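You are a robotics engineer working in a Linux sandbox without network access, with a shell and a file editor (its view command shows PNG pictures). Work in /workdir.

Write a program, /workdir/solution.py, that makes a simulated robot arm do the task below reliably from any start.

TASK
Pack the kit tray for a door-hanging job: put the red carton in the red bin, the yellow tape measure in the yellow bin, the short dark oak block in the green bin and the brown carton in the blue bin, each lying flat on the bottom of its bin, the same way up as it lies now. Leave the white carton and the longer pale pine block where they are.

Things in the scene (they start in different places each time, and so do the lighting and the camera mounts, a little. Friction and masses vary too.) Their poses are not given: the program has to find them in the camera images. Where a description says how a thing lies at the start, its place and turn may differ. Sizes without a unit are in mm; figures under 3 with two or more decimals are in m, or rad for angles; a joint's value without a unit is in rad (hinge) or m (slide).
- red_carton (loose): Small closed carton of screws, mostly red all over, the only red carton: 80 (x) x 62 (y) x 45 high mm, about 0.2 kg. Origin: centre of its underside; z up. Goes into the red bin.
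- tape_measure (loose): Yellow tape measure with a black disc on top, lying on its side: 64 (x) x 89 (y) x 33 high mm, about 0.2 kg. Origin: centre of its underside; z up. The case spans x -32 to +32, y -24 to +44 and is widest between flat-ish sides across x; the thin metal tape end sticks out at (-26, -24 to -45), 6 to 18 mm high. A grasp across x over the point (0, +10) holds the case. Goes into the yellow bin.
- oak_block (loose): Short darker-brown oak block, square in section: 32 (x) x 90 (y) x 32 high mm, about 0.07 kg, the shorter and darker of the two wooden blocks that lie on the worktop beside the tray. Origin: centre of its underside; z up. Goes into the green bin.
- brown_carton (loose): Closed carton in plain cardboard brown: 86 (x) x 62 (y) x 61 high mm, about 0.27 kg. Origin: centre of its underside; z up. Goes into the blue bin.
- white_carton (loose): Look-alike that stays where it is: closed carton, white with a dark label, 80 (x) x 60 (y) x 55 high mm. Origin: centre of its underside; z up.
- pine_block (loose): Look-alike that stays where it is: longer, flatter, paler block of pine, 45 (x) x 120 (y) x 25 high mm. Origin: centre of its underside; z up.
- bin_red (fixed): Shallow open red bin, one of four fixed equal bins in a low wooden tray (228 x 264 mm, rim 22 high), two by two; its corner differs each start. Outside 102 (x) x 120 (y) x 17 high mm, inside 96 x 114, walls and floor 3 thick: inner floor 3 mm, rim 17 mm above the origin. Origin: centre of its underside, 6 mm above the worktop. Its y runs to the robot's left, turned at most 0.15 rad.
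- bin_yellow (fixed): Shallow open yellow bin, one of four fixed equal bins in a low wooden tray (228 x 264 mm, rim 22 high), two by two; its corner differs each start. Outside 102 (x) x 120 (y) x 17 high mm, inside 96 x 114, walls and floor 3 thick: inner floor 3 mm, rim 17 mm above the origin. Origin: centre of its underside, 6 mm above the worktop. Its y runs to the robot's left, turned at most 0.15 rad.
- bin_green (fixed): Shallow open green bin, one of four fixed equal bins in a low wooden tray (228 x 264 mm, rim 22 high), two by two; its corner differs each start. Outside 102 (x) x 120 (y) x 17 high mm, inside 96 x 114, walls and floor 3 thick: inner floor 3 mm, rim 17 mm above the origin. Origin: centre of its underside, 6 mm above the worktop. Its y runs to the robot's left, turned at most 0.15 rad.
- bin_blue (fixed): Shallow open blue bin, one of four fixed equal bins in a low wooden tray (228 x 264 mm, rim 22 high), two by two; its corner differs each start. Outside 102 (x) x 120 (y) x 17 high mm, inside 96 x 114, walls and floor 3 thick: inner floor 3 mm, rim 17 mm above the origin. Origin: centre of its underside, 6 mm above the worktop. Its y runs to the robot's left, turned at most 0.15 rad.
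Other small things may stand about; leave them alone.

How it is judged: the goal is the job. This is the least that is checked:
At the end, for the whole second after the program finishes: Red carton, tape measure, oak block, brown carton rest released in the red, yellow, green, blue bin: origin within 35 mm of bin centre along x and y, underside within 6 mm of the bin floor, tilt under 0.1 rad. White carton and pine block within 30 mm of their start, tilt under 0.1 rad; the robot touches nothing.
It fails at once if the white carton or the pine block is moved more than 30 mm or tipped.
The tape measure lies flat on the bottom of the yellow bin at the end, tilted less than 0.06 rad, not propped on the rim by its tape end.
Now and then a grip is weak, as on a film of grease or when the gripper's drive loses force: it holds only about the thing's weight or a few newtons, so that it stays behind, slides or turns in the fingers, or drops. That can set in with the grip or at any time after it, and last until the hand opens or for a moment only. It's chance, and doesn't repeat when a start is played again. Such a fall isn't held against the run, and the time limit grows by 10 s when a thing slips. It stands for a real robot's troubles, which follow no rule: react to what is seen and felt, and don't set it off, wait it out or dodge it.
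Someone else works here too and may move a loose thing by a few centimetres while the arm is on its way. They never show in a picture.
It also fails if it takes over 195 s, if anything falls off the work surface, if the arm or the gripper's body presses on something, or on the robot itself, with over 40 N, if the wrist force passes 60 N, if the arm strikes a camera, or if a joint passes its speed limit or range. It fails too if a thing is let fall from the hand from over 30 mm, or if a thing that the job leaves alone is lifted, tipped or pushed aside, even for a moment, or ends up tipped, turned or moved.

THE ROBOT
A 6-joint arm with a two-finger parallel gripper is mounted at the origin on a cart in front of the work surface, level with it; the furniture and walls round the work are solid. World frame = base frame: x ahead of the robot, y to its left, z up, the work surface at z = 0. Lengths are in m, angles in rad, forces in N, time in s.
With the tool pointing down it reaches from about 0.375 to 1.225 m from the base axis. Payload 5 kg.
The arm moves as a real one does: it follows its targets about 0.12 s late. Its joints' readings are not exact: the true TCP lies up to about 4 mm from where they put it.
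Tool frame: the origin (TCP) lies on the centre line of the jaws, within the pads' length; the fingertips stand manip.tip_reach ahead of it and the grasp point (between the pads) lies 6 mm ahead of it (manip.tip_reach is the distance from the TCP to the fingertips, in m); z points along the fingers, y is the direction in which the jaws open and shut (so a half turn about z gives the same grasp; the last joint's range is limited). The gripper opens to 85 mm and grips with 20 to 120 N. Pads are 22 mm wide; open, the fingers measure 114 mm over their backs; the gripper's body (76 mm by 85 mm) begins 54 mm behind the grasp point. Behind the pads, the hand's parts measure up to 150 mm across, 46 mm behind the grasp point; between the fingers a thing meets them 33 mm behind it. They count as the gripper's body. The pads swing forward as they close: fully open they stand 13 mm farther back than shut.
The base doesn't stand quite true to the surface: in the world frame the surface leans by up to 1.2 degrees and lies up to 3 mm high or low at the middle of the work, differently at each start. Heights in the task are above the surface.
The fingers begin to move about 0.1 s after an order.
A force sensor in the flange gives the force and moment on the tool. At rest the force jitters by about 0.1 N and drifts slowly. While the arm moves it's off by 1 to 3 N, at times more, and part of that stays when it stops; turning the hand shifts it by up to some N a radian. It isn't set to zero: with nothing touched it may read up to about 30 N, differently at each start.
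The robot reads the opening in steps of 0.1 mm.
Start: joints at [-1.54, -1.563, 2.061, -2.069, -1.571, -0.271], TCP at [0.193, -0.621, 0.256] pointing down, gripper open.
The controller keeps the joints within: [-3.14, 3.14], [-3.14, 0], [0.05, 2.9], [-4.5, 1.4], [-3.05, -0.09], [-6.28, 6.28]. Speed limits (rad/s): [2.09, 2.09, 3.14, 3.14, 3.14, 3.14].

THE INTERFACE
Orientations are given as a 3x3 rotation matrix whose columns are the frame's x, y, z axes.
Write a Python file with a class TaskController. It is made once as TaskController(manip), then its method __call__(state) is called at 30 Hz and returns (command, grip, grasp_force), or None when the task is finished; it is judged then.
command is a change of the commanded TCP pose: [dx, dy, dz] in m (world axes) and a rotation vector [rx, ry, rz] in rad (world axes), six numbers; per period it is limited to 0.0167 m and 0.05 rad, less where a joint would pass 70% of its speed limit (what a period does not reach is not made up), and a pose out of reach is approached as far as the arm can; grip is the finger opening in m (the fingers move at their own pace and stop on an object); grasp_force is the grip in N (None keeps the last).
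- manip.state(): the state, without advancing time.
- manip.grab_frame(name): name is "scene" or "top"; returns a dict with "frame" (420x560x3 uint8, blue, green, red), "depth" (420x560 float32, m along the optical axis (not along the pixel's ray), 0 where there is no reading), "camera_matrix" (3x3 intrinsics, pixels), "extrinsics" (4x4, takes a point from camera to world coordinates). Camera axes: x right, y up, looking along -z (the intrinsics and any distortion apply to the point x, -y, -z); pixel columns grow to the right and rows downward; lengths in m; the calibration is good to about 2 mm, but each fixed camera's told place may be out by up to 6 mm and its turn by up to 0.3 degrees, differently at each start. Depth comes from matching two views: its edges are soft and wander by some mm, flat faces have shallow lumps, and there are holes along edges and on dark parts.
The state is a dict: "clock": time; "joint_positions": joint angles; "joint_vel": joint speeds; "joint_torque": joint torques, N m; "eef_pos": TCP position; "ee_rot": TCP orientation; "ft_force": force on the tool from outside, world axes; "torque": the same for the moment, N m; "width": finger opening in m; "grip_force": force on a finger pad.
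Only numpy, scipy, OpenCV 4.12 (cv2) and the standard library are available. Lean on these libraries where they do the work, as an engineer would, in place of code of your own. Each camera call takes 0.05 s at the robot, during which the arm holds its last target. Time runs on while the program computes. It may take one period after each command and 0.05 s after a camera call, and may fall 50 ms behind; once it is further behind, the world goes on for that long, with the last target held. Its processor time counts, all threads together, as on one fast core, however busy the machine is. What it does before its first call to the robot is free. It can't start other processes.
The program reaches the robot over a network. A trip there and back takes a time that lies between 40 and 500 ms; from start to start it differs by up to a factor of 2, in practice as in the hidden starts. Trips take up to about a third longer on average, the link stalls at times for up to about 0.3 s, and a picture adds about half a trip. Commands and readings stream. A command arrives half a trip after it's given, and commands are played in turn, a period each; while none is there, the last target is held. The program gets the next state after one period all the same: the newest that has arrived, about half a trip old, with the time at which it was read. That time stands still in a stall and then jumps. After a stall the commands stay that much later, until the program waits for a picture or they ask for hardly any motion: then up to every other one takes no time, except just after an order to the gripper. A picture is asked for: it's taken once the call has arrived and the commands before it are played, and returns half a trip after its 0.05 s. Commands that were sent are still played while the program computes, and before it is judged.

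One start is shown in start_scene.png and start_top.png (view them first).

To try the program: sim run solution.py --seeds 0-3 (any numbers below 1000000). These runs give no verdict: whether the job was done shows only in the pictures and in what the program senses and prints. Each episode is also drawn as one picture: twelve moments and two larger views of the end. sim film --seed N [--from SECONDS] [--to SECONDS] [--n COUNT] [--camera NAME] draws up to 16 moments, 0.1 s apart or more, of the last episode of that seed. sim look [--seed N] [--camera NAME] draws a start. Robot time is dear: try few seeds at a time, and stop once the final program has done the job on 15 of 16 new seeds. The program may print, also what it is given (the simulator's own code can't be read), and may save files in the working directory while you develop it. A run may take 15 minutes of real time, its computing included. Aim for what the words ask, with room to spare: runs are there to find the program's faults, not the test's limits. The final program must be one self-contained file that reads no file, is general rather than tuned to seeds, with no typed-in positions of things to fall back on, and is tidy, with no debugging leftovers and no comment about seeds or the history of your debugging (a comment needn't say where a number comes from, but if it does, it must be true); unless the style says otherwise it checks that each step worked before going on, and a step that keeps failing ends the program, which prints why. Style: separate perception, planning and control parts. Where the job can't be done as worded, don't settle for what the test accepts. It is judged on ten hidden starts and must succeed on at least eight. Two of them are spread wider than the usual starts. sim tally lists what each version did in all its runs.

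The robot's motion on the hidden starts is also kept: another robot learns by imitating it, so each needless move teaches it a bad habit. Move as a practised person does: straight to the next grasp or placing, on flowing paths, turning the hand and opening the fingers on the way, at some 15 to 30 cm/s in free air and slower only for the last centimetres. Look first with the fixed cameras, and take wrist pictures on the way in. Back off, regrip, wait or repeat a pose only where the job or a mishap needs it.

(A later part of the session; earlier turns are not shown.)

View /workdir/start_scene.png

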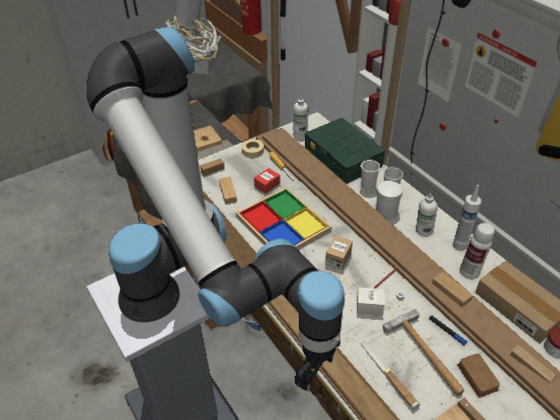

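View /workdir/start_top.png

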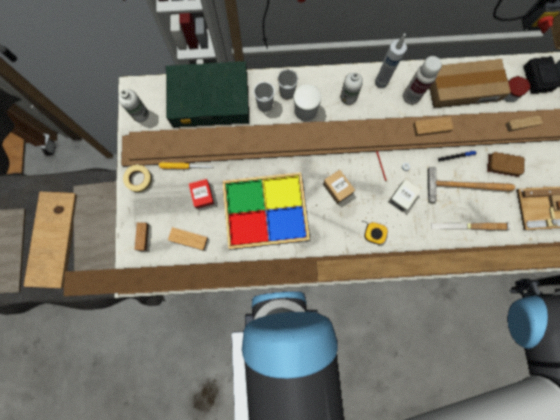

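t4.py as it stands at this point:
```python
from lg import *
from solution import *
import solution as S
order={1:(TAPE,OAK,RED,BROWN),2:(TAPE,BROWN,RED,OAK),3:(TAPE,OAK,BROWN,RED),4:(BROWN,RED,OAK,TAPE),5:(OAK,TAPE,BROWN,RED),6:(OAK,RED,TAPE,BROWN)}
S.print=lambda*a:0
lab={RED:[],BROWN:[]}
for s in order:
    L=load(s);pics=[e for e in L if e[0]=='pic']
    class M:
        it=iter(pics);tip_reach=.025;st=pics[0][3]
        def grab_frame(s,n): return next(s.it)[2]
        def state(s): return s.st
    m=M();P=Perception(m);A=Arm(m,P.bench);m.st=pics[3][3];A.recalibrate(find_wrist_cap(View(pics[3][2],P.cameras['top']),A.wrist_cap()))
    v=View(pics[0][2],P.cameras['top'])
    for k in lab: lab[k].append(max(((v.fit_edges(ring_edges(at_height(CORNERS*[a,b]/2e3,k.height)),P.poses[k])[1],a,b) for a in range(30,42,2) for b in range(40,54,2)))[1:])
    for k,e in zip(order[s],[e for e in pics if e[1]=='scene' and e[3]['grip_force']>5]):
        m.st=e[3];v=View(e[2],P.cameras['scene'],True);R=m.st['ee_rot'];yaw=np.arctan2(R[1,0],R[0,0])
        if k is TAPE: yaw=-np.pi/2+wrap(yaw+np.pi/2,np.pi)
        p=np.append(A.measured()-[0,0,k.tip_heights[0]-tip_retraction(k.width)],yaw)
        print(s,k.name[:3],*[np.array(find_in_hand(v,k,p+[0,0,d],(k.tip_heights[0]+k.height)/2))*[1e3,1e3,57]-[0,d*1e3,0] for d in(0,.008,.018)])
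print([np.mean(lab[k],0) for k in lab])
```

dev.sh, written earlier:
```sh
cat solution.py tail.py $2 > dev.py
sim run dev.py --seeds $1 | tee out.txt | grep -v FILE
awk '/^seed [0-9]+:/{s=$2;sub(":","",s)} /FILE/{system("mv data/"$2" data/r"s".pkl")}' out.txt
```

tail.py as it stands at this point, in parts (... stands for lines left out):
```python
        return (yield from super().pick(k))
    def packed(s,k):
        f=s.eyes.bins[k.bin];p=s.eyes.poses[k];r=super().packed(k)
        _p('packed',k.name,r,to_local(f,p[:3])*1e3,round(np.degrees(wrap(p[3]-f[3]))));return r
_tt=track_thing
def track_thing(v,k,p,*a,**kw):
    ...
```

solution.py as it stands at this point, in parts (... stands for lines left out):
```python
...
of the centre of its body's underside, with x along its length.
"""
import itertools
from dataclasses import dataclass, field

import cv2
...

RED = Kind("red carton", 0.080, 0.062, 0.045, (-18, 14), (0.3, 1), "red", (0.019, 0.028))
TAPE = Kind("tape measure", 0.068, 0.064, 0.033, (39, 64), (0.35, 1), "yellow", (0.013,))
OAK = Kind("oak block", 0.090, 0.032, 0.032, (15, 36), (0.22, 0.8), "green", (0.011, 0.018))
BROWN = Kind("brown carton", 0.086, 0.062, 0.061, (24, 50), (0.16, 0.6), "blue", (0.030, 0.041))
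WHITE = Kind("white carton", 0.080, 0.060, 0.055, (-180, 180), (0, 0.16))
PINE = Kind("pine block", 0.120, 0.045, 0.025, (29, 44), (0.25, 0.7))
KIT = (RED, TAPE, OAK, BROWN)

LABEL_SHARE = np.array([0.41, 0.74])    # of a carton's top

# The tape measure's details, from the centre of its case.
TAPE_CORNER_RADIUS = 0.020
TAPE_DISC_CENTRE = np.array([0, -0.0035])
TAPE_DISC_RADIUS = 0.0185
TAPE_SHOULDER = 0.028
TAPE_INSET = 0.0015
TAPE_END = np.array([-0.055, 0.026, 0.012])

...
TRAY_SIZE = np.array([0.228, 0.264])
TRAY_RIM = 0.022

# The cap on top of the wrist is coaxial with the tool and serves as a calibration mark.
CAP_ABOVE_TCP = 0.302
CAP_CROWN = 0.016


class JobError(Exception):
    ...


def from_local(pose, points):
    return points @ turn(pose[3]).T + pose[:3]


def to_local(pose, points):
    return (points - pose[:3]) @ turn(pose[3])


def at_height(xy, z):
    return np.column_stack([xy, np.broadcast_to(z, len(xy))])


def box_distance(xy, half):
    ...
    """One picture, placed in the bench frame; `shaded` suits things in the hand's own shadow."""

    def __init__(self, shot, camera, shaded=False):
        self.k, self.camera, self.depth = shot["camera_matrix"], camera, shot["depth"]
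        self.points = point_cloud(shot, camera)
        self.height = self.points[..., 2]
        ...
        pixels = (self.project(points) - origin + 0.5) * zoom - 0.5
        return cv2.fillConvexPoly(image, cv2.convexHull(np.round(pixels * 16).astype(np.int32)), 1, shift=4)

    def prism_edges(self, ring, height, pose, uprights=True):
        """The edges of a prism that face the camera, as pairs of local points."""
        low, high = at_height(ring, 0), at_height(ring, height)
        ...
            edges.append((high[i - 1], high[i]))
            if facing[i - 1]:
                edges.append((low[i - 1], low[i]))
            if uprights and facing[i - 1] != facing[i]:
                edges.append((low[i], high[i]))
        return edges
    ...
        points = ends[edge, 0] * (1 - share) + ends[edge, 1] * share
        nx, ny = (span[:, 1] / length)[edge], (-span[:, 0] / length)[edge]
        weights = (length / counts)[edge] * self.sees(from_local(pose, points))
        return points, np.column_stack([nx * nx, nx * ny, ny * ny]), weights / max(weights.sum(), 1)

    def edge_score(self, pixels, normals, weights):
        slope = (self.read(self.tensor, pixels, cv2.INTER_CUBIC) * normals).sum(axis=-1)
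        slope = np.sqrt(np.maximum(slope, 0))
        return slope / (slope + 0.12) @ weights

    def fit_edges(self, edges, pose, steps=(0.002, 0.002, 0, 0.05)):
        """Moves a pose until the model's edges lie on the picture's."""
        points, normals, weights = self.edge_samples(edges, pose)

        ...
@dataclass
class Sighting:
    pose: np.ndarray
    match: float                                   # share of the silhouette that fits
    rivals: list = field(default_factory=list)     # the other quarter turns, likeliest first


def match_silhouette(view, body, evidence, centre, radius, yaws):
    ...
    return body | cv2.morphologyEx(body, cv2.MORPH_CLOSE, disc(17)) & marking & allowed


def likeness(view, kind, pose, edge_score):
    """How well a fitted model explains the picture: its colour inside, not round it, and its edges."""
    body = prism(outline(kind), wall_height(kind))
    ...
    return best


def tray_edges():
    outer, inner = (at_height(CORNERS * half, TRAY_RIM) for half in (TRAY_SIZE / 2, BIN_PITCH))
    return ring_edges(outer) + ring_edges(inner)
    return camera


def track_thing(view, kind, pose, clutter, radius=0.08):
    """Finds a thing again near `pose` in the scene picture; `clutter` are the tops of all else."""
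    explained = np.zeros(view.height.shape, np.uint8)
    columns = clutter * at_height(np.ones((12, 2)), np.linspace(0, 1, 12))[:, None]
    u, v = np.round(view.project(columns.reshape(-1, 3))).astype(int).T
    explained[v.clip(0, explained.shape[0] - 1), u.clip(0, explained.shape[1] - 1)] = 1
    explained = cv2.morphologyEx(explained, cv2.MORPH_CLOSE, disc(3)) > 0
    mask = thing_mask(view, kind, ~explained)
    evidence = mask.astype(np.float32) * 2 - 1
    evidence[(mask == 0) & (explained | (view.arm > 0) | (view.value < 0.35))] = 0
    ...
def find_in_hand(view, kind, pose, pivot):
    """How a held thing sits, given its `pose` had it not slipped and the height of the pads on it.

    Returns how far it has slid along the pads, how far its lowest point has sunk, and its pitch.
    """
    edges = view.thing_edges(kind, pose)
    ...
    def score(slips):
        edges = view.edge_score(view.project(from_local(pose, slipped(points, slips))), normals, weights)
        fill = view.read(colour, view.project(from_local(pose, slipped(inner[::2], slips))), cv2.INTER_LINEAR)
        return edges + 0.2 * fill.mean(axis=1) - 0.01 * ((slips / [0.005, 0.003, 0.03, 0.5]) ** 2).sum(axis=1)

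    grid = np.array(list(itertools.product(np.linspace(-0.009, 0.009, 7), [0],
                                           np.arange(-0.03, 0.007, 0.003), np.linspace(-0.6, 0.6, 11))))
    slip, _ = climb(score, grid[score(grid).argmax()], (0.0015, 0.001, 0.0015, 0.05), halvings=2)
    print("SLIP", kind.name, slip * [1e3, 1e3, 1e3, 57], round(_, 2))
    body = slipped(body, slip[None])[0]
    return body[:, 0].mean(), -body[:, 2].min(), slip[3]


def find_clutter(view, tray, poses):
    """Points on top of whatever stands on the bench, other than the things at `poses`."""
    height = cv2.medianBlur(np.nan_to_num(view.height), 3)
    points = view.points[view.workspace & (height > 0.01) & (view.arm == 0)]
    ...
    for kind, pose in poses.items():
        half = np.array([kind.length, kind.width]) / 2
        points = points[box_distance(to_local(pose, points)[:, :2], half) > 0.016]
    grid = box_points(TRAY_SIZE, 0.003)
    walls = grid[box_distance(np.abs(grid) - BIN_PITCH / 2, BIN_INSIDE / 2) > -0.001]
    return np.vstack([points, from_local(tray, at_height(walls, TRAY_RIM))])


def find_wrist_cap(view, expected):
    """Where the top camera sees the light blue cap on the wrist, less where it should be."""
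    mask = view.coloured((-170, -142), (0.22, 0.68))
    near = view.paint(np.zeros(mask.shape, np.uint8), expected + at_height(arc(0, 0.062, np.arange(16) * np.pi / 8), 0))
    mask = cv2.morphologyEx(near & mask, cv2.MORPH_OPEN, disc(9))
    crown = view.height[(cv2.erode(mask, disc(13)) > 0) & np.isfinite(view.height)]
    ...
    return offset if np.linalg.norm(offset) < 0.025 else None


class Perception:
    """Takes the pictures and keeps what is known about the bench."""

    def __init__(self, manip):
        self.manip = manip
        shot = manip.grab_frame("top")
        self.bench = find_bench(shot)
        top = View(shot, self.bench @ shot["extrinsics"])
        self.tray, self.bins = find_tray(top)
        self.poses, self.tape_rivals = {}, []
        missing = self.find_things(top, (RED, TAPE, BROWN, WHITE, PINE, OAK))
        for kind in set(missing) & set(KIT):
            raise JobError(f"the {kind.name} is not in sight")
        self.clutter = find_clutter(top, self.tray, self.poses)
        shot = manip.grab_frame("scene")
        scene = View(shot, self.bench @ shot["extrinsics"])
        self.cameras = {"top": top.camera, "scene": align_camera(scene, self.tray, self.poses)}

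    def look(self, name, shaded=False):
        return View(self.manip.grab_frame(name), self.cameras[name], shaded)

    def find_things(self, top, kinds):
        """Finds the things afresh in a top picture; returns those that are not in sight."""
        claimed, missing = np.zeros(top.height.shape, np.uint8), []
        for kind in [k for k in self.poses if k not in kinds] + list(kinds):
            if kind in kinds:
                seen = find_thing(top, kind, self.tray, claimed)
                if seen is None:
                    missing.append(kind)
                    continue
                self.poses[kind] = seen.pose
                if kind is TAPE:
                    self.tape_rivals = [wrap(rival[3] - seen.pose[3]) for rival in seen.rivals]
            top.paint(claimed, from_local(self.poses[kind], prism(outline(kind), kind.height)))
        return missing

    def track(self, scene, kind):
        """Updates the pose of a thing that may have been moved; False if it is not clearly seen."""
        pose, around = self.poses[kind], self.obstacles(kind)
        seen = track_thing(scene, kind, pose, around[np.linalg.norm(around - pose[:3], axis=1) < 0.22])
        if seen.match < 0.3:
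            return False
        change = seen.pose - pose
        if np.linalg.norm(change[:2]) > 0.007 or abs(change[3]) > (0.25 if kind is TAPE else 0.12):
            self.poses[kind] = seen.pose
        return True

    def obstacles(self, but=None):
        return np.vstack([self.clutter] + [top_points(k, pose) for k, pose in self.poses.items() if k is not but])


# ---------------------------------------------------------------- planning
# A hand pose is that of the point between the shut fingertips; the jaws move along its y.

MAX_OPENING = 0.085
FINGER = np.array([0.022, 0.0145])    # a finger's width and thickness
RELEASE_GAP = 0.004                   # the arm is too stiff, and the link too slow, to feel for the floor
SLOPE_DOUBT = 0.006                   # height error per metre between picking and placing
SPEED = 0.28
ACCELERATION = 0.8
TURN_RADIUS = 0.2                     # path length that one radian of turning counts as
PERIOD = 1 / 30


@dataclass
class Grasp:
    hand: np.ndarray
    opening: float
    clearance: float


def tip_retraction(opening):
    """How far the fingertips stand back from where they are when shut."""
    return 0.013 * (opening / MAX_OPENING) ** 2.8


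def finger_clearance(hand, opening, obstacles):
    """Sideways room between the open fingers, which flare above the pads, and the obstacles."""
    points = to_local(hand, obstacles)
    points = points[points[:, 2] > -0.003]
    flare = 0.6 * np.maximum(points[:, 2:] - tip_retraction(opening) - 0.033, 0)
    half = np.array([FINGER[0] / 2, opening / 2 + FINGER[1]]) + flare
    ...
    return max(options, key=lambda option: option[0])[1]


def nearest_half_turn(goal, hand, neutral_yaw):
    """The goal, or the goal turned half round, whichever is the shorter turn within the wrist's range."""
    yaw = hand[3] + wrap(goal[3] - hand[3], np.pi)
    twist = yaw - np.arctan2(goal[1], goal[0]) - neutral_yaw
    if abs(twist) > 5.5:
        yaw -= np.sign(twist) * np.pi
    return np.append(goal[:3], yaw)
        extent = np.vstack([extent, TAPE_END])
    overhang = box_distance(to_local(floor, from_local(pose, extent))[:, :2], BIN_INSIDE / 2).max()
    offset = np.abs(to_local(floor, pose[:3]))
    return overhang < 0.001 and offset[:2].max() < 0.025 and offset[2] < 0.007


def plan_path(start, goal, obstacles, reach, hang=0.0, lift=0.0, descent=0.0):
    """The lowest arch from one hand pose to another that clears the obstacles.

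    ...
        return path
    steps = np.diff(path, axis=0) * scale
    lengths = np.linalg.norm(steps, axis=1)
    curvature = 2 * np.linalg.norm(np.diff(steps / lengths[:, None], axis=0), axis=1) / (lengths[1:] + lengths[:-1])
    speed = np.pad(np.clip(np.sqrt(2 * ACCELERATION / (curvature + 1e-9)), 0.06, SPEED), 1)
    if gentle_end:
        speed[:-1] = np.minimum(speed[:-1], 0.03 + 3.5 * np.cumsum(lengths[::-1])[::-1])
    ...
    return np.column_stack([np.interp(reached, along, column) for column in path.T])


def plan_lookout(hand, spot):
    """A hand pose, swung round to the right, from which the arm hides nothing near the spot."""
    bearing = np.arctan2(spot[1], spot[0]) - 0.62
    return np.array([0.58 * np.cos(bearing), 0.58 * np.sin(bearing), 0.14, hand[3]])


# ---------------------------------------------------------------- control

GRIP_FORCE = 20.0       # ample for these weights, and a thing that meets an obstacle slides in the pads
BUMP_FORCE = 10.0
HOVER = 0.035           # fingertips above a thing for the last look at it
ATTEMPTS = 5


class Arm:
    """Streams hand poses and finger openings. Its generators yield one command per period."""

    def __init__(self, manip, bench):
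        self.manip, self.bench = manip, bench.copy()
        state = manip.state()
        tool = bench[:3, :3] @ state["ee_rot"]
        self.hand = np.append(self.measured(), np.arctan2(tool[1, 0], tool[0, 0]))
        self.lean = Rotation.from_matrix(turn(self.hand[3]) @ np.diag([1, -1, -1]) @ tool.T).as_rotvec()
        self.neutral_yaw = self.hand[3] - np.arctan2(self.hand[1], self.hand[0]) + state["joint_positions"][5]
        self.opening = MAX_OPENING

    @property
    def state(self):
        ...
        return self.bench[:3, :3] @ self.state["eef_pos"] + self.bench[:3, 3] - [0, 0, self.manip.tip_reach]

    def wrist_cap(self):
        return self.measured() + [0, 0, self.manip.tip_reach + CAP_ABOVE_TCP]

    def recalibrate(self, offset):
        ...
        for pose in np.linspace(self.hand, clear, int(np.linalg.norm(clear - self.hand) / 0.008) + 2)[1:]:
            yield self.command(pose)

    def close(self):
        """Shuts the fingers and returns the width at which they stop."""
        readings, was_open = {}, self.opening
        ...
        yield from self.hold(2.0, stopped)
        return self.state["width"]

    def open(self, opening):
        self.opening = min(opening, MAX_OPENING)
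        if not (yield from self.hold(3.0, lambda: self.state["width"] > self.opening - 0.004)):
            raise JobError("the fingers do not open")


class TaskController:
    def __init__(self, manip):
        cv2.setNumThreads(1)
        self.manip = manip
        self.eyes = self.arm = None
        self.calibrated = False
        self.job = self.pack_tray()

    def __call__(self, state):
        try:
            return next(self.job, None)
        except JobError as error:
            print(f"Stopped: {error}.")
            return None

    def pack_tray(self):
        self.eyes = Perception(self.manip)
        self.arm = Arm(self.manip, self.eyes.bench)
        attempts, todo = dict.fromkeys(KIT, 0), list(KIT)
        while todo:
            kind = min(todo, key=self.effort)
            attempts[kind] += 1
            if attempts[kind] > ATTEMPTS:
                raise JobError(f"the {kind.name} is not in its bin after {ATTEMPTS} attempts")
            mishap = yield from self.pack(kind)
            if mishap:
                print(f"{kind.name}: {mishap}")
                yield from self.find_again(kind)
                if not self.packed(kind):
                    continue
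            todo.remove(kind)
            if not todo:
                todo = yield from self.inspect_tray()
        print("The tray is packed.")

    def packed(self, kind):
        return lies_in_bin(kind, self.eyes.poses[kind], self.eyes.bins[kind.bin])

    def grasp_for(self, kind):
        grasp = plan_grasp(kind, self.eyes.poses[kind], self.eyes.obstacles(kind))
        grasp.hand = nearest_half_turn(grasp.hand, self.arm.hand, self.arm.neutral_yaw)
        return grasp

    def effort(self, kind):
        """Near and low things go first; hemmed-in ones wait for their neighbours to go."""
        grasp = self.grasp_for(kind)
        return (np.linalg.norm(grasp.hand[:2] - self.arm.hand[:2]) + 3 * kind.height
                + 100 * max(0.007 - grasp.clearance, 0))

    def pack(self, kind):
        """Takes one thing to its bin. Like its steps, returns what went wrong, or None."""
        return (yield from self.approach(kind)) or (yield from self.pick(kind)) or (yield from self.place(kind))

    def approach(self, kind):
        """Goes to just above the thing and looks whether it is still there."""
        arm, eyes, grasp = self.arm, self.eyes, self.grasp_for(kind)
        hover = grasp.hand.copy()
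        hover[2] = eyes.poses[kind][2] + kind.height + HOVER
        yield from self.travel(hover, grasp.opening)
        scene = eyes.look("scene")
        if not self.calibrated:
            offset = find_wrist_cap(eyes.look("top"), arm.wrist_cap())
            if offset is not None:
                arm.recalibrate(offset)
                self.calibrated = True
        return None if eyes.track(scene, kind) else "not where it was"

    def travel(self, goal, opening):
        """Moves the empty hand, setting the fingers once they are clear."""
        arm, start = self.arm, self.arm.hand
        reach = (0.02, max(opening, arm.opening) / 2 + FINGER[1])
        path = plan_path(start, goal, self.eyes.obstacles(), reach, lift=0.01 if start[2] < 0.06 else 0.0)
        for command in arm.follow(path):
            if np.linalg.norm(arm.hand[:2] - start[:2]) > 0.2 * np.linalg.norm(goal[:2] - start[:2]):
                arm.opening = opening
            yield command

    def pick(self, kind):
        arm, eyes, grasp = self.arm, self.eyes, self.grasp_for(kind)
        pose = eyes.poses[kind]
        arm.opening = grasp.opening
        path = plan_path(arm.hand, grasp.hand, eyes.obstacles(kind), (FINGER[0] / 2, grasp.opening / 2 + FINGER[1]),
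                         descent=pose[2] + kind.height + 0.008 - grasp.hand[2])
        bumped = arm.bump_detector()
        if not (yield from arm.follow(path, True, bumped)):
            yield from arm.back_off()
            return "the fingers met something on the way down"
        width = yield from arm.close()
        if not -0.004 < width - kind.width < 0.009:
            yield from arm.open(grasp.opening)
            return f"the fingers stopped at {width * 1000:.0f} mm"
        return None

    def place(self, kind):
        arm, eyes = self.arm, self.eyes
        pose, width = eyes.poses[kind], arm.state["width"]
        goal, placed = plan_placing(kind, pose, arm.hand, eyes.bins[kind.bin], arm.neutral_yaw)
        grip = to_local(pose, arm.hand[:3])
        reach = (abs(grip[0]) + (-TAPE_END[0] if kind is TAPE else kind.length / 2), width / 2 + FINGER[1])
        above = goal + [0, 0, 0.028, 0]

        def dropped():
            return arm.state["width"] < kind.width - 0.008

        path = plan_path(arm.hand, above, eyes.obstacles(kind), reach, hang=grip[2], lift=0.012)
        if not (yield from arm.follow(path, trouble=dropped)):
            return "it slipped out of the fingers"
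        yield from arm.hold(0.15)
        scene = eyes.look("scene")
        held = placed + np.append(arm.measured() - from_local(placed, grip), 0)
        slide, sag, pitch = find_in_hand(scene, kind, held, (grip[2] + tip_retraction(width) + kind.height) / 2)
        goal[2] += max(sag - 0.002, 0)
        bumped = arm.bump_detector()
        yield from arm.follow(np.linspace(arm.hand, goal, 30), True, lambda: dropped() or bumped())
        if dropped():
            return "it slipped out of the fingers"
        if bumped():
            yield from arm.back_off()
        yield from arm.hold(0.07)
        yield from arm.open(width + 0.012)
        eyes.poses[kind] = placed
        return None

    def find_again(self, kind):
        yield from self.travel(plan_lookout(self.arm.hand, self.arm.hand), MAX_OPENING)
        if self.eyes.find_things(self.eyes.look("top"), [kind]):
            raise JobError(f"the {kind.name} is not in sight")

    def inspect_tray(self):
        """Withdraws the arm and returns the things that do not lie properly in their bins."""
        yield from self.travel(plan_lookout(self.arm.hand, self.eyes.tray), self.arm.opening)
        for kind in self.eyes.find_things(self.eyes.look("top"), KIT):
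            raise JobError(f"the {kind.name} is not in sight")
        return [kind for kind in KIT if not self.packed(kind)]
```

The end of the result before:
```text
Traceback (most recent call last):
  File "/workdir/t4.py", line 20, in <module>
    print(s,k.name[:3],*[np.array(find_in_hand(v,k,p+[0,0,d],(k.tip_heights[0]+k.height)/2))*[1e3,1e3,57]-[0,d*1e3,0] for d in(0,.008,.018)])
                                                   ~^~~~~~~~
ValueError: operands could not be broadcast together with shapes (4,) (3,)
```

```bash
cd /workdir; sed -i 's/p+\[0,0,d\]/p+[0,0,d,0]/' t4.py; python3 t4.py
```

```text
1 tap [-0.7 -0.4  4.7] [-0.7 -0.5  4.7] [-0.9 -0.   5.4]
1 oak [ 1.5 -0.7  0. ] [ 1.8 -1.4  0.7] [ 1.4 -1.1  1.4]
1 red [-1.   1.3  3.6] [-1.3  1.9  3.6] [-1.2  1.7  4.7]
1 bro [-2.3  1.5  0. ] [-2.1  1.5  0.7] [-2.1  1.7  0.7]
2 tap [-3.7  3.4 11.5] [-3.7  2.9 11.5] [-2.8  1.9 13. ]
2 bro [  1.9   4.9 -19.1] [-1.6 -0.9 -6.8] [-1.9 -3.7 -4.3]
2 red [ 0.5  0.8 -2.9] [-0.5  0.1 -1.4] [  7.2  30.6 -36.3]
2 oak [-0.4 -0.4  0. ] [-0.8  0.1  0.7] [-0.2 -0.  -1.4]
3 tap [-0.9  5.6  8.3] [-0.9  4.7  8.3] [-0.8  4.4  9.7]
3 oak [ 0.3  1.3 -3.6] [ 0.3  1.1 -3.6] [ 0.7  0.1 -3.6]
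3 bro [ 0.4 -0.1  1.4] [0.4 0.2 1.4] [0.  2.1 2.9]
3 red [-1.6  3.8  2.9] [-1.6  4.1  2.9] [-1.8  5.2  4.3]
4 bro [0.9 2.  0.7] [0.9 1.9 0.7] [  8.   24.1 -30.2]
4 red [-1.   2.5  1.4] [ 1.5 -0.5  2.1] [0.4 1.1 2.1]
4 oak [-0.3  4.4 -4.7] [-1.1  3.3 -4. ] [-0.   1.6 -3.6]
4 tap [-2.5 -1.5  6.1] [-3.1 -2.   5.4] [-3.  -1.9  6.8]
5 oak [ 2.3  2.5 -4.7] [ 1.5  2.2 -4. ] [ 1.3 -1.9 -1.4]
5 tap [ 0.3 -4.  -2.1] [ 0.6 -5.3 -1.4] [-0. -6.  0.]
5 bro [-0.8 -1.5  0. ] [-0.2  1.1 -2.1] [-0.6 -1.3  0.7]
5 red [-2.   7.6  2.9] [-1.3  6.6  3.3] [-1.2  6.2  4.7]
6 oak [-0.2  4.3 -2.1] [-0.7  1.9 -0.7] [-1.2  1.3  0.7]
6 red [1.9 4.3 1.9] [1.3 4.6 5.4] [1.8 3.9 4.7]
6 tap [-2.1  3.   8.3] [-1.7  2.5  8.3] [-1.8  2.2  6.8]
6 bro [-2.3 -4.5  0. ] [-2.8 -3.3  0.7] [-3.  -3.7  0. ]
[array([34.7, 44. ]), array([36., 44.])]
```

```bash
cd /workdir; python3 - <<'E'
s=open('solution.py').read()
def rep(a,b):
    global s
    assert s.count(a)==1,(a,s.count(a));s=s.replace(a,b)
def between(a,b,new):
    global s
    i=s.index(a);j=s.index(b,i) if b else len(s);s=s[:i]+new+s[j:]
rep('''    print("SLIP", kind.name, slip * [1e3, 1e3, 1e3, 57], round(_, 2))
    body = slipped(body, slip[None])[0]
    return body[:, 0].mean(), -body[:, 2].min(), slip[3]''','''    underside = slipped(at_height(outline(kind), 0), slip[None])[0]
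    return underside[:, 0].mean(), -underside[:, 2].min()''')
rep("Returns how far it has slid along the pads, how far its lowest point has sunk, and its pitch.","Returns how far its underside has shifted lengthwise and how far its lowest point has sunk.")
rep("0.03, 0.5]) ** 2","0.03, 0.3]) ** 2")
rep("[0.41, 0.74]","[0.425, 0.71]")
rep('(0.013,))','(0.013, 0.018))');rep("(0.011, 0.018))","(0.011, 0.018, 0.022))")
rep("CAP_CROWN = 0.016\n","CAP_OUTWARD = 0.0025\nCAP_CROWN = 0.016      # its top, above the middle of its silhouette\n")
rep("# The cap on top of the wrist is coaxial with the tool and serves as a calibration mark.","# The cap on top of the wrist stands over the tool and serves as a calibration mark.")
rep("TAPE_SHOULDER = 0.028\nTAPE_INSET = 0.0015","TAPE_SHOULDER = 0.028    # the case's edges are rounded: they show at this height,\nTAPE_INSET = 0.0015      # and this far inside its widest outline")
rep("    match: float                                   # share of the silhouette that fits\n    rivals: list = field(default_factory=list)     # the other quarter turns, likeliest first\n","    match: float\n")
rep("dataclass, field","dataclass")
rep("def arc(",'''def over_tray(kind, position, tray):
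    """Whether a thing there could be resting on the tray."""
    return box_distance(to_local(tray, position[:3])[:2], TRAY_SIZE / 2) < kind.length / 2 - 0.005


def arc(''')
between("def likeness","def tray_edges",'''def right_way_up(view, kind, pose):
    """Whether the label or the disc is on top. A wooden block looks the same on every side."""
    middle = view.project(from_local(pose, at_height(box_points((0.016, 0.016), 0.004), kind.height)))
    if kind is TAPE:
        return np.median(view.read(view.value, middle)) < 0.6
    return kind not in (RED, BROWN) or np.median(view.read(view.saturation, middle)) < 0.2


def likeness(view, kind, pose, edge_score):
    """How well a fitted model explains the picture: its edges, height, and colour inside but not round it."""
    body = from_local(pose, prism(outline(kind), wall_height(kind)))
    if not (view.sees(body).all() and right_way_up(view, kind, pose)):
        return 0.0
    shape = view.paint(np.zeros(view.height.shape, np.uint8), body)
    inside, rim = cv2.erode(shape, disc(3)) > 0, cv2.dilate(shape, disc(7)) > cv2.dilate(shape, disc(3))
    mask = thing_mask(view, kind)
    spill = np.mean(mask[rim] & (view.height[rim] > pose[2] + 0.6 * kind.height))
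    height_error = abs(top_face(view, kind, pose)[0] - kind.height - pose[2])
    return (mask[inside].mean() + edge_score) / 2 - spill - 25 * max(height_error - 0.005, 0)


def find_thing(view, kind, tray, claimed, fell_at=None):
    """Searches the whole top picture for an upright thing, leaving out the claimed pixels.

    It lies on the worktop, except on the tray and round the place where it fell.
    """
    from_tray = box_distance(to_local(tray, view.points)[..., :2], TRAY_SIZE / 2)
    propped = from_tray < 0.08
    if fell_at is not None:
        propped |= np.linalg.norm(view.points[..., :2] - fell_at[:2], axis=-1) < 0.15
    lowest = np.maximum(0.45 * kind.height, np.where(from_tray < 0.004, TRAY_RIM + 0.004, 0))
    highest = kind.height + np.where(propped, 0.08, 0.012)
    mask = thing_mask(view, kind, ~(view.height < lowest) & ~(view.height > highest) & (claimed == 0))
    evidence = mask.astype(np.float32) * 2 - 1
    solid = (cv2.blur(evidence, (7, 7)) > 0.6) & view.workspace
    count, labels, stats, _ = cv2.connectedComponentsWithStats(solid.astype(np.uint8))
    upper_half = prism(outline(kind), wall_height(kind) / 2) + [0, 0, kind.height / 2]
    best = Sighting(None, 0.5)
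    for label in range(1, count):
        if not 25 < stats[label, cv2.CC_STAT_AREA] < 1500:
            continue
        centre = np.median(view.points[labels == label], axis=0) - [0, 0, kind.height]
        if over_tray(kind, centre, tray):
            inside = box_distance(to_local(tray, centre)[:2], TRAY_SIZE / 2) < 0
            centre[2] = max(centre[2], BIN_FLOOR if inside else 0)
        elif fell_at is None or centre[2] < 0.005:
            centre[2] = 0
        _, pose = match_silhouette(view, upper_half, evidence, centre, 0.05, np.arange(16) * np.pi / 16)[0]
        pose, edge_score = view.fit_edges(view.thing_edges(kind, pose), pose)
        match = likeness(view, kind, pose, edge_score)
        if match > best.match:
            best = Sighting(pose, match)
    return best.pose


''')
between("    explained = np.zeros(view.height.shape","    mask = thing_mask(view, kind, ~explained)","    explained = view.covered_by(clutter) > 0\n")
rep("    def prism_edges(self, ring, height, pose, uprights=True):",'''    def covered_by(self, tops):
        """The mask of what stands on the worktop and reaches up to these points."""
        mask = np.zeros(self.height.shape, np.uint8)
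        columns = tops * at_height(np.ones((12, 2)), np.linspace(0, 1, 12))[:, None]
        u, v = np.round(self.project(columns.reshape(-1, 3))).astype(int).T
        mask[v.clip(0, mask.shape[0] - 1), u.clip(0, mask.shape[1] - 1)] = 1
        return cv2.morphologyEx(mask, cv2.MORPH_CLOSE, disc(3))

    def prism_edges(self, ring, height, pose):''')
rep("uprights and ","")
rep('self.k, self.camera, self.depth = shot["camera_matrix"], camera, shot["depth"]','self.k, self.camera = shot["camera_matrix"], camera')
rep("    near = view.paint(np.zeros(mask.shape, np.uint8), expected + at_height(arc(0, 0.062, np.arange(16) * np.pi / 8), 0))","    circle = expected + at_height(arc(0, 0.065, np.arange(16) * np.pi / 8), 0)\n    near = view.paint(np.zeros(mask.shape, np.uint8), circle)")
between("class Perception","# ---------------------------------------------------------------- planning",'''class Perception:
    """Takes the pictures and keeps what is known about the bench."""

    def __init__(self, manip):
        self.manip = manip
        shot = manip.grab_frame("top")
        self.bench = find_bench(shot)
        top = View(shot, self.bench @ shot["extrinsics"])
        self.tray, self.bins = find_tray(top)
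        self.poses = {}
        self.dips = {}          # how far the lower end of a propped thing lies below its pose
        self.tape_yaws = []     # the tape measure's four possible headings, likeliest first
        self.clutter = np.empty((0, 3))
        for kind in self.find_things(top, (RED, TAPE, BROWN, WHITE, PINE, OAK)):
            if kind in KIT:
                raise JobError(f"the {kind.name} is not in sight")
        self.clutter = find_clutter(top, self.tray, self.poses)
        self.walls = tray_walls(self.tray)

        shot = manip.grab_frame("scene")
        scene = View(shot, self.bench @ shot["extrinsics"])
        scene.camera = align_camera(scene, self.tray, self.poses)
        self.cameras = {"top": top.camera, "scene": scene.camera}
        self.scene_bias = {kind: view_bias(scene, kind, self.poses[kind]) for kind in KIT}

    def look(self, name, shaded=False):
        return View(self.manip.grab_frame(name), self.cameras[name], shaded)

    def find_things(self, top, kinds, fell_at=None):
        """Finds the things afresh in a top picture; returns those that are not in sight."""
        claimed, missing = top.covered_by(self.clutter), []
        for kind in self.poses.keys() - set(kinds):
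            top.paint(claimed, from_local(self.poses[kind], prism(outline(kind), kind.height)))
        claimed[top.height > 0.068] = 0
        for kind in kinds:
            pose = find_thing(top, kind, self.tray, claimed, fell_at)
            if pose is None:
                missing.append(kind)
                continue
            self.poses[kind] = pose = self.orient_tape(top, pose) if kind is TAPE else pose
            slope = abs(top_face(top, kind, pose)[1][0])
            self.dips[kind] = min(slope * kind.length / 2, pose[2])
            top.paint(claimed, from_local(pose, prism(outline(kind), kind.height)))
        return missing

    def orient_tape(self, top, pose):
        """The likeliest pose; a tape measure that has not moved keeps its heading."""
        fits, before = fit_tape(top, pose), self.poses.get(TAPE)
        if before is not None and np.linalg.norm(pose[:2] - before[:2]) < 0.012:
            fits.sort(key=lambda fit: abs(wrap(fit[3] - before[3])) > np.pi / 4)
        self.tape_yaws = [fit[3] for fit in fits]
        return fits[0]

    def track(self, scene, kind):
        """Updates the pose of a thing that may have been moved; False if it is not clearly seen."""
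        pose, around = self.poses[kind], self.obstacles(kind)
        seen = track_thing(scene, kind, pose, around[np.linalg.norm(around - pose[:3], axis=1) < 0.22])
        change = seen.pose - self.scene_bias[kind] - pose
        if np.linalg.norm(change[:2]) < 0.006 and abs(change[3]) < (0.25 if kind is TAPE else 0.12):
            return True
        if seen.match < 0.42:
            return False
        self.poses[kind] = pose + change
        return True

    def note_grip(self, kind, hand, width):
        """The jaws have centred the thing; their width tells the tape measure's length from its width."""
        pose = self.poses[kind]
        pose[:3] = from_local(hand, to_local(hand, pose[:3]) * [1, 0, 1])
        lengthwise = abs(wrap(hand[3] - pose[3], np.pi)) > np.pi / 4
        if kind is TAPE and lengthwise != (width > TAPE.width + 0.001):
            yaw = max(self.tape_yaws, key=lambda yaw: abs(wrap(yaw - pose[3], np.pi)) > np.pi / 4)
            pose[3] += np.sign(wrap(yaw - pose[3])) * np.pi / 2

    def obstacles(self, but=None):
        things = [top_points(kind, pose) for kind, pose in self.poses.items() if kind is not but]
        return np.vstack([self.clutter, self.walls] + things)


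''')
between("    grid = box_points(TRAY_SIZE, 0.003)","def find_wrist_cap",'''    return points


def tray_walls(tray):
    grid = box_points(TRAY_SIZE, 0.003)
    walls = grid[box_distance(np.abs(grid) - BIN_PITCH / 2, BIN_INSIDE / 2) > -0.001]
    return from_local(tray, at_height(walls, TRAY_RIM))


''')
rep("other than the things at `poses`","other than the tray and the things")
rep("def track_thing(",'''def view_bias(view, kind, pose):
    """What is left, at this thing, of a second camera's disagreement with the top camera."""
    if not view.sees(from_local(pose, prism(outline(kind), kind.height))).all():
        return np.zeros(4)
    fitted, _ = view.fit_edges(view.thing_edges(kind, pose), pose, (0.002, 0.002, 0, 0))
    return np.clip(fitted - pose, -0.005, 0.005)


def track_thing(''')
rep("KIT = (RED, TAPE, OAK, BROWN)","KIT = (RED, TAPE, BROWN, OAK)")
between("def finger_clearance","def nearest_half_turn",'''def finger_clearance(hand, span, opening, obstacles):
    """Sideways room between the obstacles and fingers that close from `opening` to `span`."""
    points = to_local(hand, obstacles)
    points = points[points[:, 2] > tip_retraction(span) - 0.004]
    flare = 0.6 * np.maximum(points[:, 2:] - tip_retraction(span) - 0.035, 0)
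    half = np.array([FINGER[0] / 2, opening / 2 + FINGER[1]]) + flare
    return box_distance(points[:, :2], half).min(initial=1.0)


def plan_grasp(kind, pose, obstacles):
    """A grasp across the thing's width, as central, deep and wide open as its neighbours allow."""
    obstacles = obstacles[np.linalg.norm(obstacles[:, :2] - pose[:2], axis=1) < 0.1]
    if kind is TAPE:
        holds = [(0, 0, kind.width), (0, np.pi / 2, kind.length)]
    else:
        holds = [(shift, 0, kind.width) for shift in (0, -0.008, 0.008, -0.016, 0.016, -0.024, 0.024)]
    options = []
    for tip, (shift, twist, span) in itertools.product(kind.tip_heights, holds):
        widest = min((MAX_OPENING - span) / 2, 0.016)
        for margin in np.linspace(widest, 0.004, 5):
            for left, right in {(margin, margin), (margin, widest), (widest, margin)}:
                hand = pose + [0, 0, 0, twist]
                hand[:3] = from_local(hand, np.array([shift, (left - right) / 2, tip - tip_retraction(span)]))
                opening = span + left + right
                grasp = Grasp(hand, opening, finger_clearance(hand, span, opening, obstacles))
                if not options and grasp.clearance > 0.01:
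                    return grasp
                merit = (min(grasp.clearance - 0.001, margin, 0.008) + 0.03 * (left + right)
                         - 0.15 * (abs(shift) + tip - kind.tip_heights[0]) - 0.001 * twist)
                options.append((merit, grasp))
    return max(options, key=lambda option: option[0])[1]


''')
rep("def plan_path(",'''def covers_bin(kind, pose, floor):
    return box_distance(to_local(floor, top_points(kind, pose))[:, :2], BIN_INSIDE / 2).min() < 0


def plan_path(''')
rep("overhang < 0.001","overhang < 0.002")
rep('''    curvature = 2 * np.linalg.norm(np.diff(steps / lengths[:, None], axis=0), axis=1) / (lengths[1:] + lengths[:-1])
''','''    bends = np.linalg.norm(np.diff(steps / lengths[:, None], axis=0), axis=1)
    curvature = 2 * bends / (lengths[1:] + lengths[:-1])
''')
between("GRIP_FORCE = 20.0","class Arm",'''GRIP_FORCE = 20.0
BUMP_FORCE = 10.0
HOVER = 0.035           # fingertips above a thing for the last look at it
BIN_HOVER = 0.028       # a held thing above its release height for the look at how it sits
TRUSTED_SAG = 0.014     # a thing that seems to hang lower than this is lowered by touch
TOUCH_LEAD = 0.0008     # how far a command may then run ahead of the arm, which bounds the force
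ATTEMPTS = 5


class Mishap(Exception):
    """A step failed in a way that another attempt can make good."""

    def __init__(self, what, spot=None):
        super().__init__(what)
        self.spot = spot    # where to search for the thing; None if it is still about where it was


''')
rep("        return self.measured() + [0, 0, self.manip.tip_reach + CAP_ABOVE_TCP]",'''        tips = self.measured()
        outward = CAP_OUTWARD * tips[:2] / np.linalg.norm(tips[:2])
        return tips + [*outward, self.manip.tip_reach + CAP_ABOVE_TCP]''')
between("    def close(self):","    def open(self",'''    def lower_by_touch(self, height, touched):
        for _ in range(round(12 / PERIOD)):
            if touched() or self.hand[2] <= height:
                return
            hand = self.hand.copy()
            hand[2] = np.clip(self.measured()[2] - TOUCH_LEAD, hand[2] - 0.0001, hand[2])
            yield self.command(hand)

    def close(self):
        """Shuts the fingers until they stop; returns whether they grip firmly."""
        widths, was_open = {}, self.opening

        def firm():
            return self.state["grip_force"] > GRIP_FORCE / 2

        def stopped():
            widths[self.state["clock"]] = self.state["width"]
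            count = 3 if firm() else 9
            last = list(widths.values())[-count:]
            return len(last) == count and np.ptp(last) < 0.0004 and last[-1] < was_open - 0.002

        self.opening = 0.0
        yield from self.hold(2.5, stopped)
        return firm()

''')
rep('''        if not (yield from self.hold(3.0, lambda: self.state["width"] > self.opening - 0.004)):''','''        if not (yield from self.hold(3.0, lambda: self.state["width"] > self.opening - 0.003)):''')
between("class TaskController",None,'''class TaskController:
    def __init__(self, manip):
        cv2.setNumThreads(1)
        self.manip = manip
        self.eyes = self.arm = None
        self.calibrated = False
        self.job = self.pack_tray()

    def __call__(self, state):
        try:
            return next(self.job, None)
        except JobError as error:
            print(f"Stopped: {error}.")
            return None

    def pack_tray(self):
        self.eyes = Perception(self.manip)
        self.arm = Arm(self.manip, self.eyes.bench)
        attempts, todo, just_found = dict.fromkeys(KIT, 0), list(KIT), None
        while todo:
            kind = self.choose(todo)
            attempts[kind] += 1
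            if attempts[kind] > ATTEMPTS:
                raise JobError(f"the {kind.name} is not in its bin after {ATTEMPTS} attempts")
            try:
                yield from self.approach(kind, kind is just_found)
                yield from self.pick(kind)
                yield from self.place(kind)
            except Mishap as mishap:
                print(f"The {kind.name}: {mishap}.")
                just_found = None
                if mishap.spot is not None:
                    yield from self.survey(mishap.spot, [kind])
                    just_found = kind
            if self.packed(kind):
                todo.remove(kind)
            if not todo:
                yield from self.survey(self.eyes.tray, KIT)
                todo = [kind for kind in KIT if not self.packed(kind)]
        print("The tray is packed.")

    def packed(self, kind):
        return lies_in_bin(kind, self.eyes.poses[kind], self.eyes.bins[kind.bin])

    def on_worktop(self, kind):
        pose = self.eyes.poses[kind]
        return pose[2] < 0.004 and not over_tray(kind, pose, self.eyes.tray)

    def grasp_for(self, kind):
        grasp = plan_grasp(kind, self.eyes.poses[kind], self.eyes.obstacles(kind))
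        grasp.hand = nearest_half_turn(grasp.hand, self.arm.hand, self.arm.neutral_yaw)
        return grasp

    def choose(self, todo):
        """Near and low things go first; hemmed-in ones wait for their neighbours to go."""
        def bin_free(kind):
            floor = self.eyes.bins[kind.bin]
            return not any(covers_bin(k, self.eyes.poses[k], floor) for k in KIT if k is not kind)

        def effort(kind):
            grasp = self.grasp_for(kind)
            return (np.linalg.norm(grasp.hand[:2] - self.arm.hand[:2]) + 3 * kind.height
                    + 100 * max(0.007 - grasp.clearance, 0))

        ready = [kind for kind in todo if bin_free(kind)]
        if not ready:
            raise JobError("the things lie in each other's bins")
        return min(ready, key=effort)

    def travel(self, goal, opening):
        """Moves the empty hand, setting the fingers once they are clear."""
        arm, start = self.arm, self.arm.hand
        reach = (0.02, max(opening, arm.opening) / 2 + FINGER[1])
        path = plan_path(start, goal, self.eyes.obstacles(), reach, lift=0.01 if start[2] < 0.06 else 0.0)
        for command in arm.follow(path):
            if np.linalg.norm(arm.hand[:2] - start[:2]) >= 0.2 * np.linalg.norm(goal[:2] - start[:2]):
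                arm.opening = opening
            yield command

    def approach(self, kind, just_found):
        """Goes to just above the thing and looks whether it, or a neighbour, has been moved."""
        arm, eyes, grasp = self.arm, self.eyes, self.grasp_for(kind)
        hover = grasp.hand.copy()
        around = eyes.obstacles()
        under = box_distance(to_local(hover, around)[:, :2], (0.02, grasp.opening / 2 + FINGER[1])) < 0.01
        hover[2] = max(eyes.poses[kind][2] + kind.height + HOVER, around[under, 2].max() + 0.015)
        yield from self.travel(hover, grasp.opening)
        if not self.calibrated:
            yield from arm.hold(0.13)
            offset = find_wrist_cap(eyes.look("top"), arm.wrist_cap())
            if offset is not None:
                arm.recalibrate(offset)
                self.calibrated = True
        if not self.on_worktop(kind):
            return
        scene = eyes.look("scene")
        for other in KIT:
            near = np.linalg.norm(eyes.poses[other][:2] - hover[:2]) < 0.17
            if other is not kind and near and self.on_worktop(other):
                eyes.track(scene, other)
        if not eyes.track(scene, kind) and not just_found:
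            raise Mishap("it is not to be seen where it was", eyes.poses[kind])

    def pick(self, kind):
        arm, eyes, grasp = self.arm, self.eyes, self.grasp_for(kind)
        pose = eyes.poses[kind]
        if grasp.clearance < 0:
            raise Mishap("there is no room for the fingers")
        arm.opening = grasp.opening
        reach = (FINGER[0] / 2, grasp.opening / 2 + FINGER[1])
        descent = pose[2] + kind.height + 0.008 - grasp.hand[2]
        path = plan_path(arm.hand, grasp.hand, eyes.obstacles(kind), reach, descent=descent)
        if not (yield from arm.follow(path, True, arm.bump_detector())):
            yield from arm.back_off()
            raise Mishap("the fingers met something on the way down", pose)
        for _ in range(2):
            firm = yield from arm.close()
            width = arm.state["width"]
            fits = -0.004 < width - kind.width < 0.011
            if firm and fits:
                eyes.note_grip(kind, arm.hand, width)
                return
            yield from arm.open(grasp.opening)
            if not fits:
                raise Mishap(f"the fingers stopped at {width * 1000:.0f} mm", pose)
        raise Mishap("the grip stays weak")

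    def place(self, kind):
        """Carries the held thing over its bin, looks how it sits in the fingers and sets it down."""
        arm, eyes = self.arm, self.eyes
        pose, width, dip = eyes.poses[kind], arm.state["width"], eyes.dips[kind]
        goal, placed = plan_placing(kind, pose, arm.hand, eyes.bins[kind.bin], arm.neutral_yaw)
        grip = to_local(pose, arm.hand[:3])
        last_held = arm.measured()

        def dropped():
            if arm.state["width"] > width - 0.003:
                last_held[:] = arm.measured()
            return arm.state["width"] < 0.6 * kind.width

        def check_held():
            if dropped():
                stayed = self.on_worktop(kind) and np.linalg.norm(last_held - from_local(pose, grip)) < 0.04
                raise Mishap("it slipped out of the fingers", None if stayed else last_held)

        reach = (abs(grip[0]) + kind.length / 2, width / 2 + FINGER[1])
        if kind is TAPE:
            reach = np.maximum(reach, np.abs(to_local(arm.hand, from_local(pose, TAPE_END))[:2]))
        path = plan_path(arm.hand, goal + [0, 0, BIN_HOVER, 0], eyes.obstacles(kind), reach,
                         hang=grip[2] + dip, lift=0.012)
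        yield from arm.follow(path, trouble=dropped)
        check_held()

        yield from arm.hold(0.13)
        scene = eyes.look("scene", shaded=True)
        check_held()
        held = placed + np.append(arm.measured() - from_local(placed, grip), 0)
        slide, sag = find_in_hand(scene, kind, held, (grip[2] + tip_retraction(width) + kind.height) / 2)
        sag = max(sag - 0.002, dip)
        if abs(slide) > 0.004:
            goal[:3] -= turn(placed[3])[:, 0] * np.clip(slide, -0.006, 0.006)

        bumped = arm.bump_detector()
        lowered = goal + [0, 0, min(sag, BIN_HOVER), 0]
        yield from arm.follow(np.linspace(arm.hand, lowered, 30), True, lambda: dropped() or bumped())
        yield from arm.lower_by_touch(goal[2] + TRUSTED_SAG, lambda: dropped() or bumped())
        check_held()
        if bumped():
            yield from arm.back_off()
        yield from arm.hold(0.07)
        yield from arm.open(width + 0.012)
        eyes.poses[kind], eyes.dips[kind] = placed, 0.0

    def survey(self, spot, wanted):
        """Swings the arm out of the top camera's view of a spot and finds the things again."""
        for swing in (0.62, 1.0):
            lookout = plan_lookout(self.arm.hand, spot, swing)
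            yield from self.travel(lookout, MAX_OPENING)
            missing = [k for k in self.eyes.find_things(self.eyes.look("top"), KIT, spot) if k in wanted]
            if not missing:
                return
        raise JobError(f"the {missing[0].name} is not to be seen lying the right way up")
''')
rep("def plan_lookout(hand, spot):","def plan_lookout(hand, spot, swing):")
rep("spot[0]) - 0.62","spot[0]) - swing")
rep("    bearing = np.arctan2(spot[1], spot[0]) - swing","    bearing = max(np.arctan2(spot[1], spot[0]) - swing, -1.3)")
rep("abs(twist) > 5.5","abs(twist) > 4.6")
open('solution.py','w').write(s)
t=open('tail.py').read()
t=t.replace("        _p('packed'","        if abs(to_local(f,p[:3])[0])>1e-6: _p('packed'")
t+='''_fi=find_in_hand
def find_in_hand(*a):
    r=_fi(*a);_p('  inhand',np.array(r)*1e3,round(_M[0].state()['grip_force'],1));return r
'''
open('tail.py','w').write(t)
E
sh dev.sh 7-12
```

```text
seed 7: ran (33.5 s, 0.64 s of it while the program computed)
  peaks (forces smoothed over 0.04 s; joint_speed as a share of its limit): {'wrist_N': 4.88, 'joint_speed': 0.36}
  printed:
    4.7 cap [-3.   2.2  2.5]
    5.5 track tape measure 0.83 [ 0.2  0.4  0.  -0.4]
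    5.6 track brown carton 0.80 [ 0.1 -1.7  0.   0.7]
    7.4 grip brown carton 62.0 22.1
    9.6   inhand [-1.1 -4.2] 22.6
    13.4 grip brown carton 62.0 22.5
    14.9   inhand [-1.7 -4.7] 22.6
    18.6 grip brown carton 62.0 22.1
    20.0   inhand [-1.3 -5.1] 22.6
    23.8 grip brown carton 62.0 22.8
    25.2   inhand [-0.9 -5.8] 22.6
    28.9 grip brown carton 62.0 22.2
    30.4   inhand [-0.9 -6.6] 22.6
    Stopped: the brown carton is not in its bin after 5 attempts.
seed 8: ran (30.83 s, 0.51 s of it while the program computed)
  peaks (forces smoothed over 0.04 s; joint_speed as a share of its limit): {'wrist_N': 7.53, 'joint_speed': 0.41}; upsets: ['red_carton was moved 16 mm at 3.6 s']
  printed:
    4.5 cap [-4.8 -0.3  2.7]
    5.1 track tape measure 0.66 [ 0.1  1.3  0.  -2.1]
    5.2 track red carton 0.68 [ 9.6 14.1  0.   0.4]
    5.2 tight 0.008720626723439769 0.083125
    6.8 grip red carton 61.6 21.1
    9.5   inhand [-0.  -2.5] 22.2
    13.0 grip red carton 61.6 22.0
    14.3   inhand [-0.4 -3.6] 22.3
    17.6 grip red carton 61.6 22.1
    18.8   inhand [ 0.  -4.5] 22.3
    22.1 grip red carton 61.6 22.2
    23.4   inhand [ 0.8 -3.4] 22.3
    26.7 grip red carton 61.6 22.1
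    28.0   inhand [ 0.4 -4. ] 22.3
    Stopped: the red carton is not in its bin after 5 attempts.
seed 9: ran (28.98 s, 0.4 s of it while the program computed)
  peaks (forces smoothed over 0.04 s; joint_speed as a share of its limit): {'wrist_N': 3.73, 'joint_speed': 0.2}
  printed:
    3.9 cap [3.4 5.4 0.8]
    4.4 track brown carton 0.54 [-1.  -3.8  0.  -2.1]
    4.4 track oak block 0.67 [-0.  -2.4  0.  -0.4]
    5.9 grip oak block 31.6 20.6
    9.5   inhand [-4.  -1.9] 20.4
    12.6 grip oak block 31.6 20.1
    13.7   inhand [-4.1 -1.7] 19.8
    16.8 grip oak block 31.6 20.0
    17.9   inhand [-1.6 -4.1] 19.7
    21.0 grip oak block 31.9 19.5
    22.1   inhand [-2.3 -4.5] 19.5
    25.2 grip oak block 32.4 18.8
    26.3   inhand [-4.1 -0.8] 19.1
    Stopped: the oak block is not in its bin after 5 attempts.
seed 10: ran (42.06 s, 1.03 s of it while the program computed)
  peaks (forces smoothed over 0.04 s; joint_speed as a share of its limit): {'wrist_N': 25.08, 'joint_speed': 0.44}
  printed:
    5.0 cap [-3.4  2.7 -5. ]
    6.0 track red carton 0.65 [ 0.3 -0.2  0.   0.4]
    6.0 track tape measure 0.76 [ 0.6  1.5  0.  -0.7]
    6.0 tight 0.009183002543917509 0.08500000000000002
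    7.7 grip tape measure 62.0 20.5
    10.6   inhand [-1.2 -2.3] 23.2
    14.3 grip tape measure 62.3 19.4
    The tape measure: it slipped out of the fingers.
    18.6 packed tape measure False [15.7 14.5  0. ] 41
    22.0 grip tape measure 69.9 16.1
    24.0   inhand [-3.6  1.7] 22.5
    28.8 grip tape measure 72.0 22.3
    31.4   inhand [ 2.2 -3.7] 25.8
    36.2 grip tape measure 69.3 19.1
    38.9   inhand [-13.6  -0.7] 21.3
    Stopped: the tape measure is not in its bin after 5 attempts.
seed 11: ran (31.72 s, 0.38 s of it while the program computed)
  peaks (forces smoothed over 0.04 s; joint_speed as a share of its limit): {'wrist_N': 7.09, 'joint_speed': 0.34}
  printed:
    4.6 cap [-10.3   2.3   0.2]
    5.4 track tape measure 0.90 [0.5 1.  0.  0.4]
    5.5 track oak block 0.63 [ 1.2  0.3  0.  -1.4]
    7.1 grip oak block 31.6 20.2
    9.8   inhand [-6.3  8.1] 19.9
    11.6 tight 0.008499999999999966 0.052000000000000005
    13.1 grip oak block 31.6 20.7
    14.5   inhand [-2.9  0.7] 20.4
    16.3 tight 0.008499999999999966 0.052000000000000005
    17.9 grip oak block 31.6 20.8
    19.2   inhand [-2.9 -0. ] 20.3
    21.1 tight 0.008499999999999966 0.052000000000000005
    22.6 grip oak block 31.6 20.8
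    23.9   inhand [-2.  -0.7] 20.3
    25.8 tight 0.008499999999999966 0.052000000000000005
    27.3 grip oak block 31.6 20.7
    28.7   inhand [-2.8  1.3] 20.2
    Stopped: the oak block is not in its bin after 5 attempts.
seed 12: ran (31.13 s, 0.74 s of it while the program computed)
  peaks (forces smoothed over 0.04 s; joint_speed as a share of its limit): {'wrist_N': 5.56, 'joint_speed': 0.36}
  printed:
    4.6 cap [-4.7  3.5 -3.7]
    5.2 track tape measure 0.88 [0.7 0.6 0.  0.4]
    5.3 track red carton 0.84 [ 0.9 -0.9  0.   1.1]
    6.8 grip red carton 61.6 22.2
    9.8   inhand [ 1.7 -6. ] 22.3
    13.1 grip red carton 61.6 23.0
    14.3   inhand [ 2. -5.] 22.5
    17.7 grip red carton 61.6 22.7
    19.0   inhand [ 2.4 -5.3] 22.4
    22.4 grip red carton 61.6 22.6
    23.6   inhand [ 2.  -6.9] 22.4
    27.0 grip red carton 61.6 22.4
    28.2   inhand [ 3.1 -6.8] 22.4
    Stopped: the red carton is not in its bin after 5 attempts.
seed 7 drawn, picture: /workdir/pics/film_38_7.png
seed 8 drawn, picture: /workdir/pics/film_38_8.png
seed 9 drawn, picture: /workdir/pics/film_38_9.png
seed 10 drawn, picture: /workdir/pics/film_38_10.png
seed 11 drawn, picture: /workdir/pics/film_38_11.png
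seed 12 drawn, picture: /workdir/pics/film_38_12.png
6 run
```

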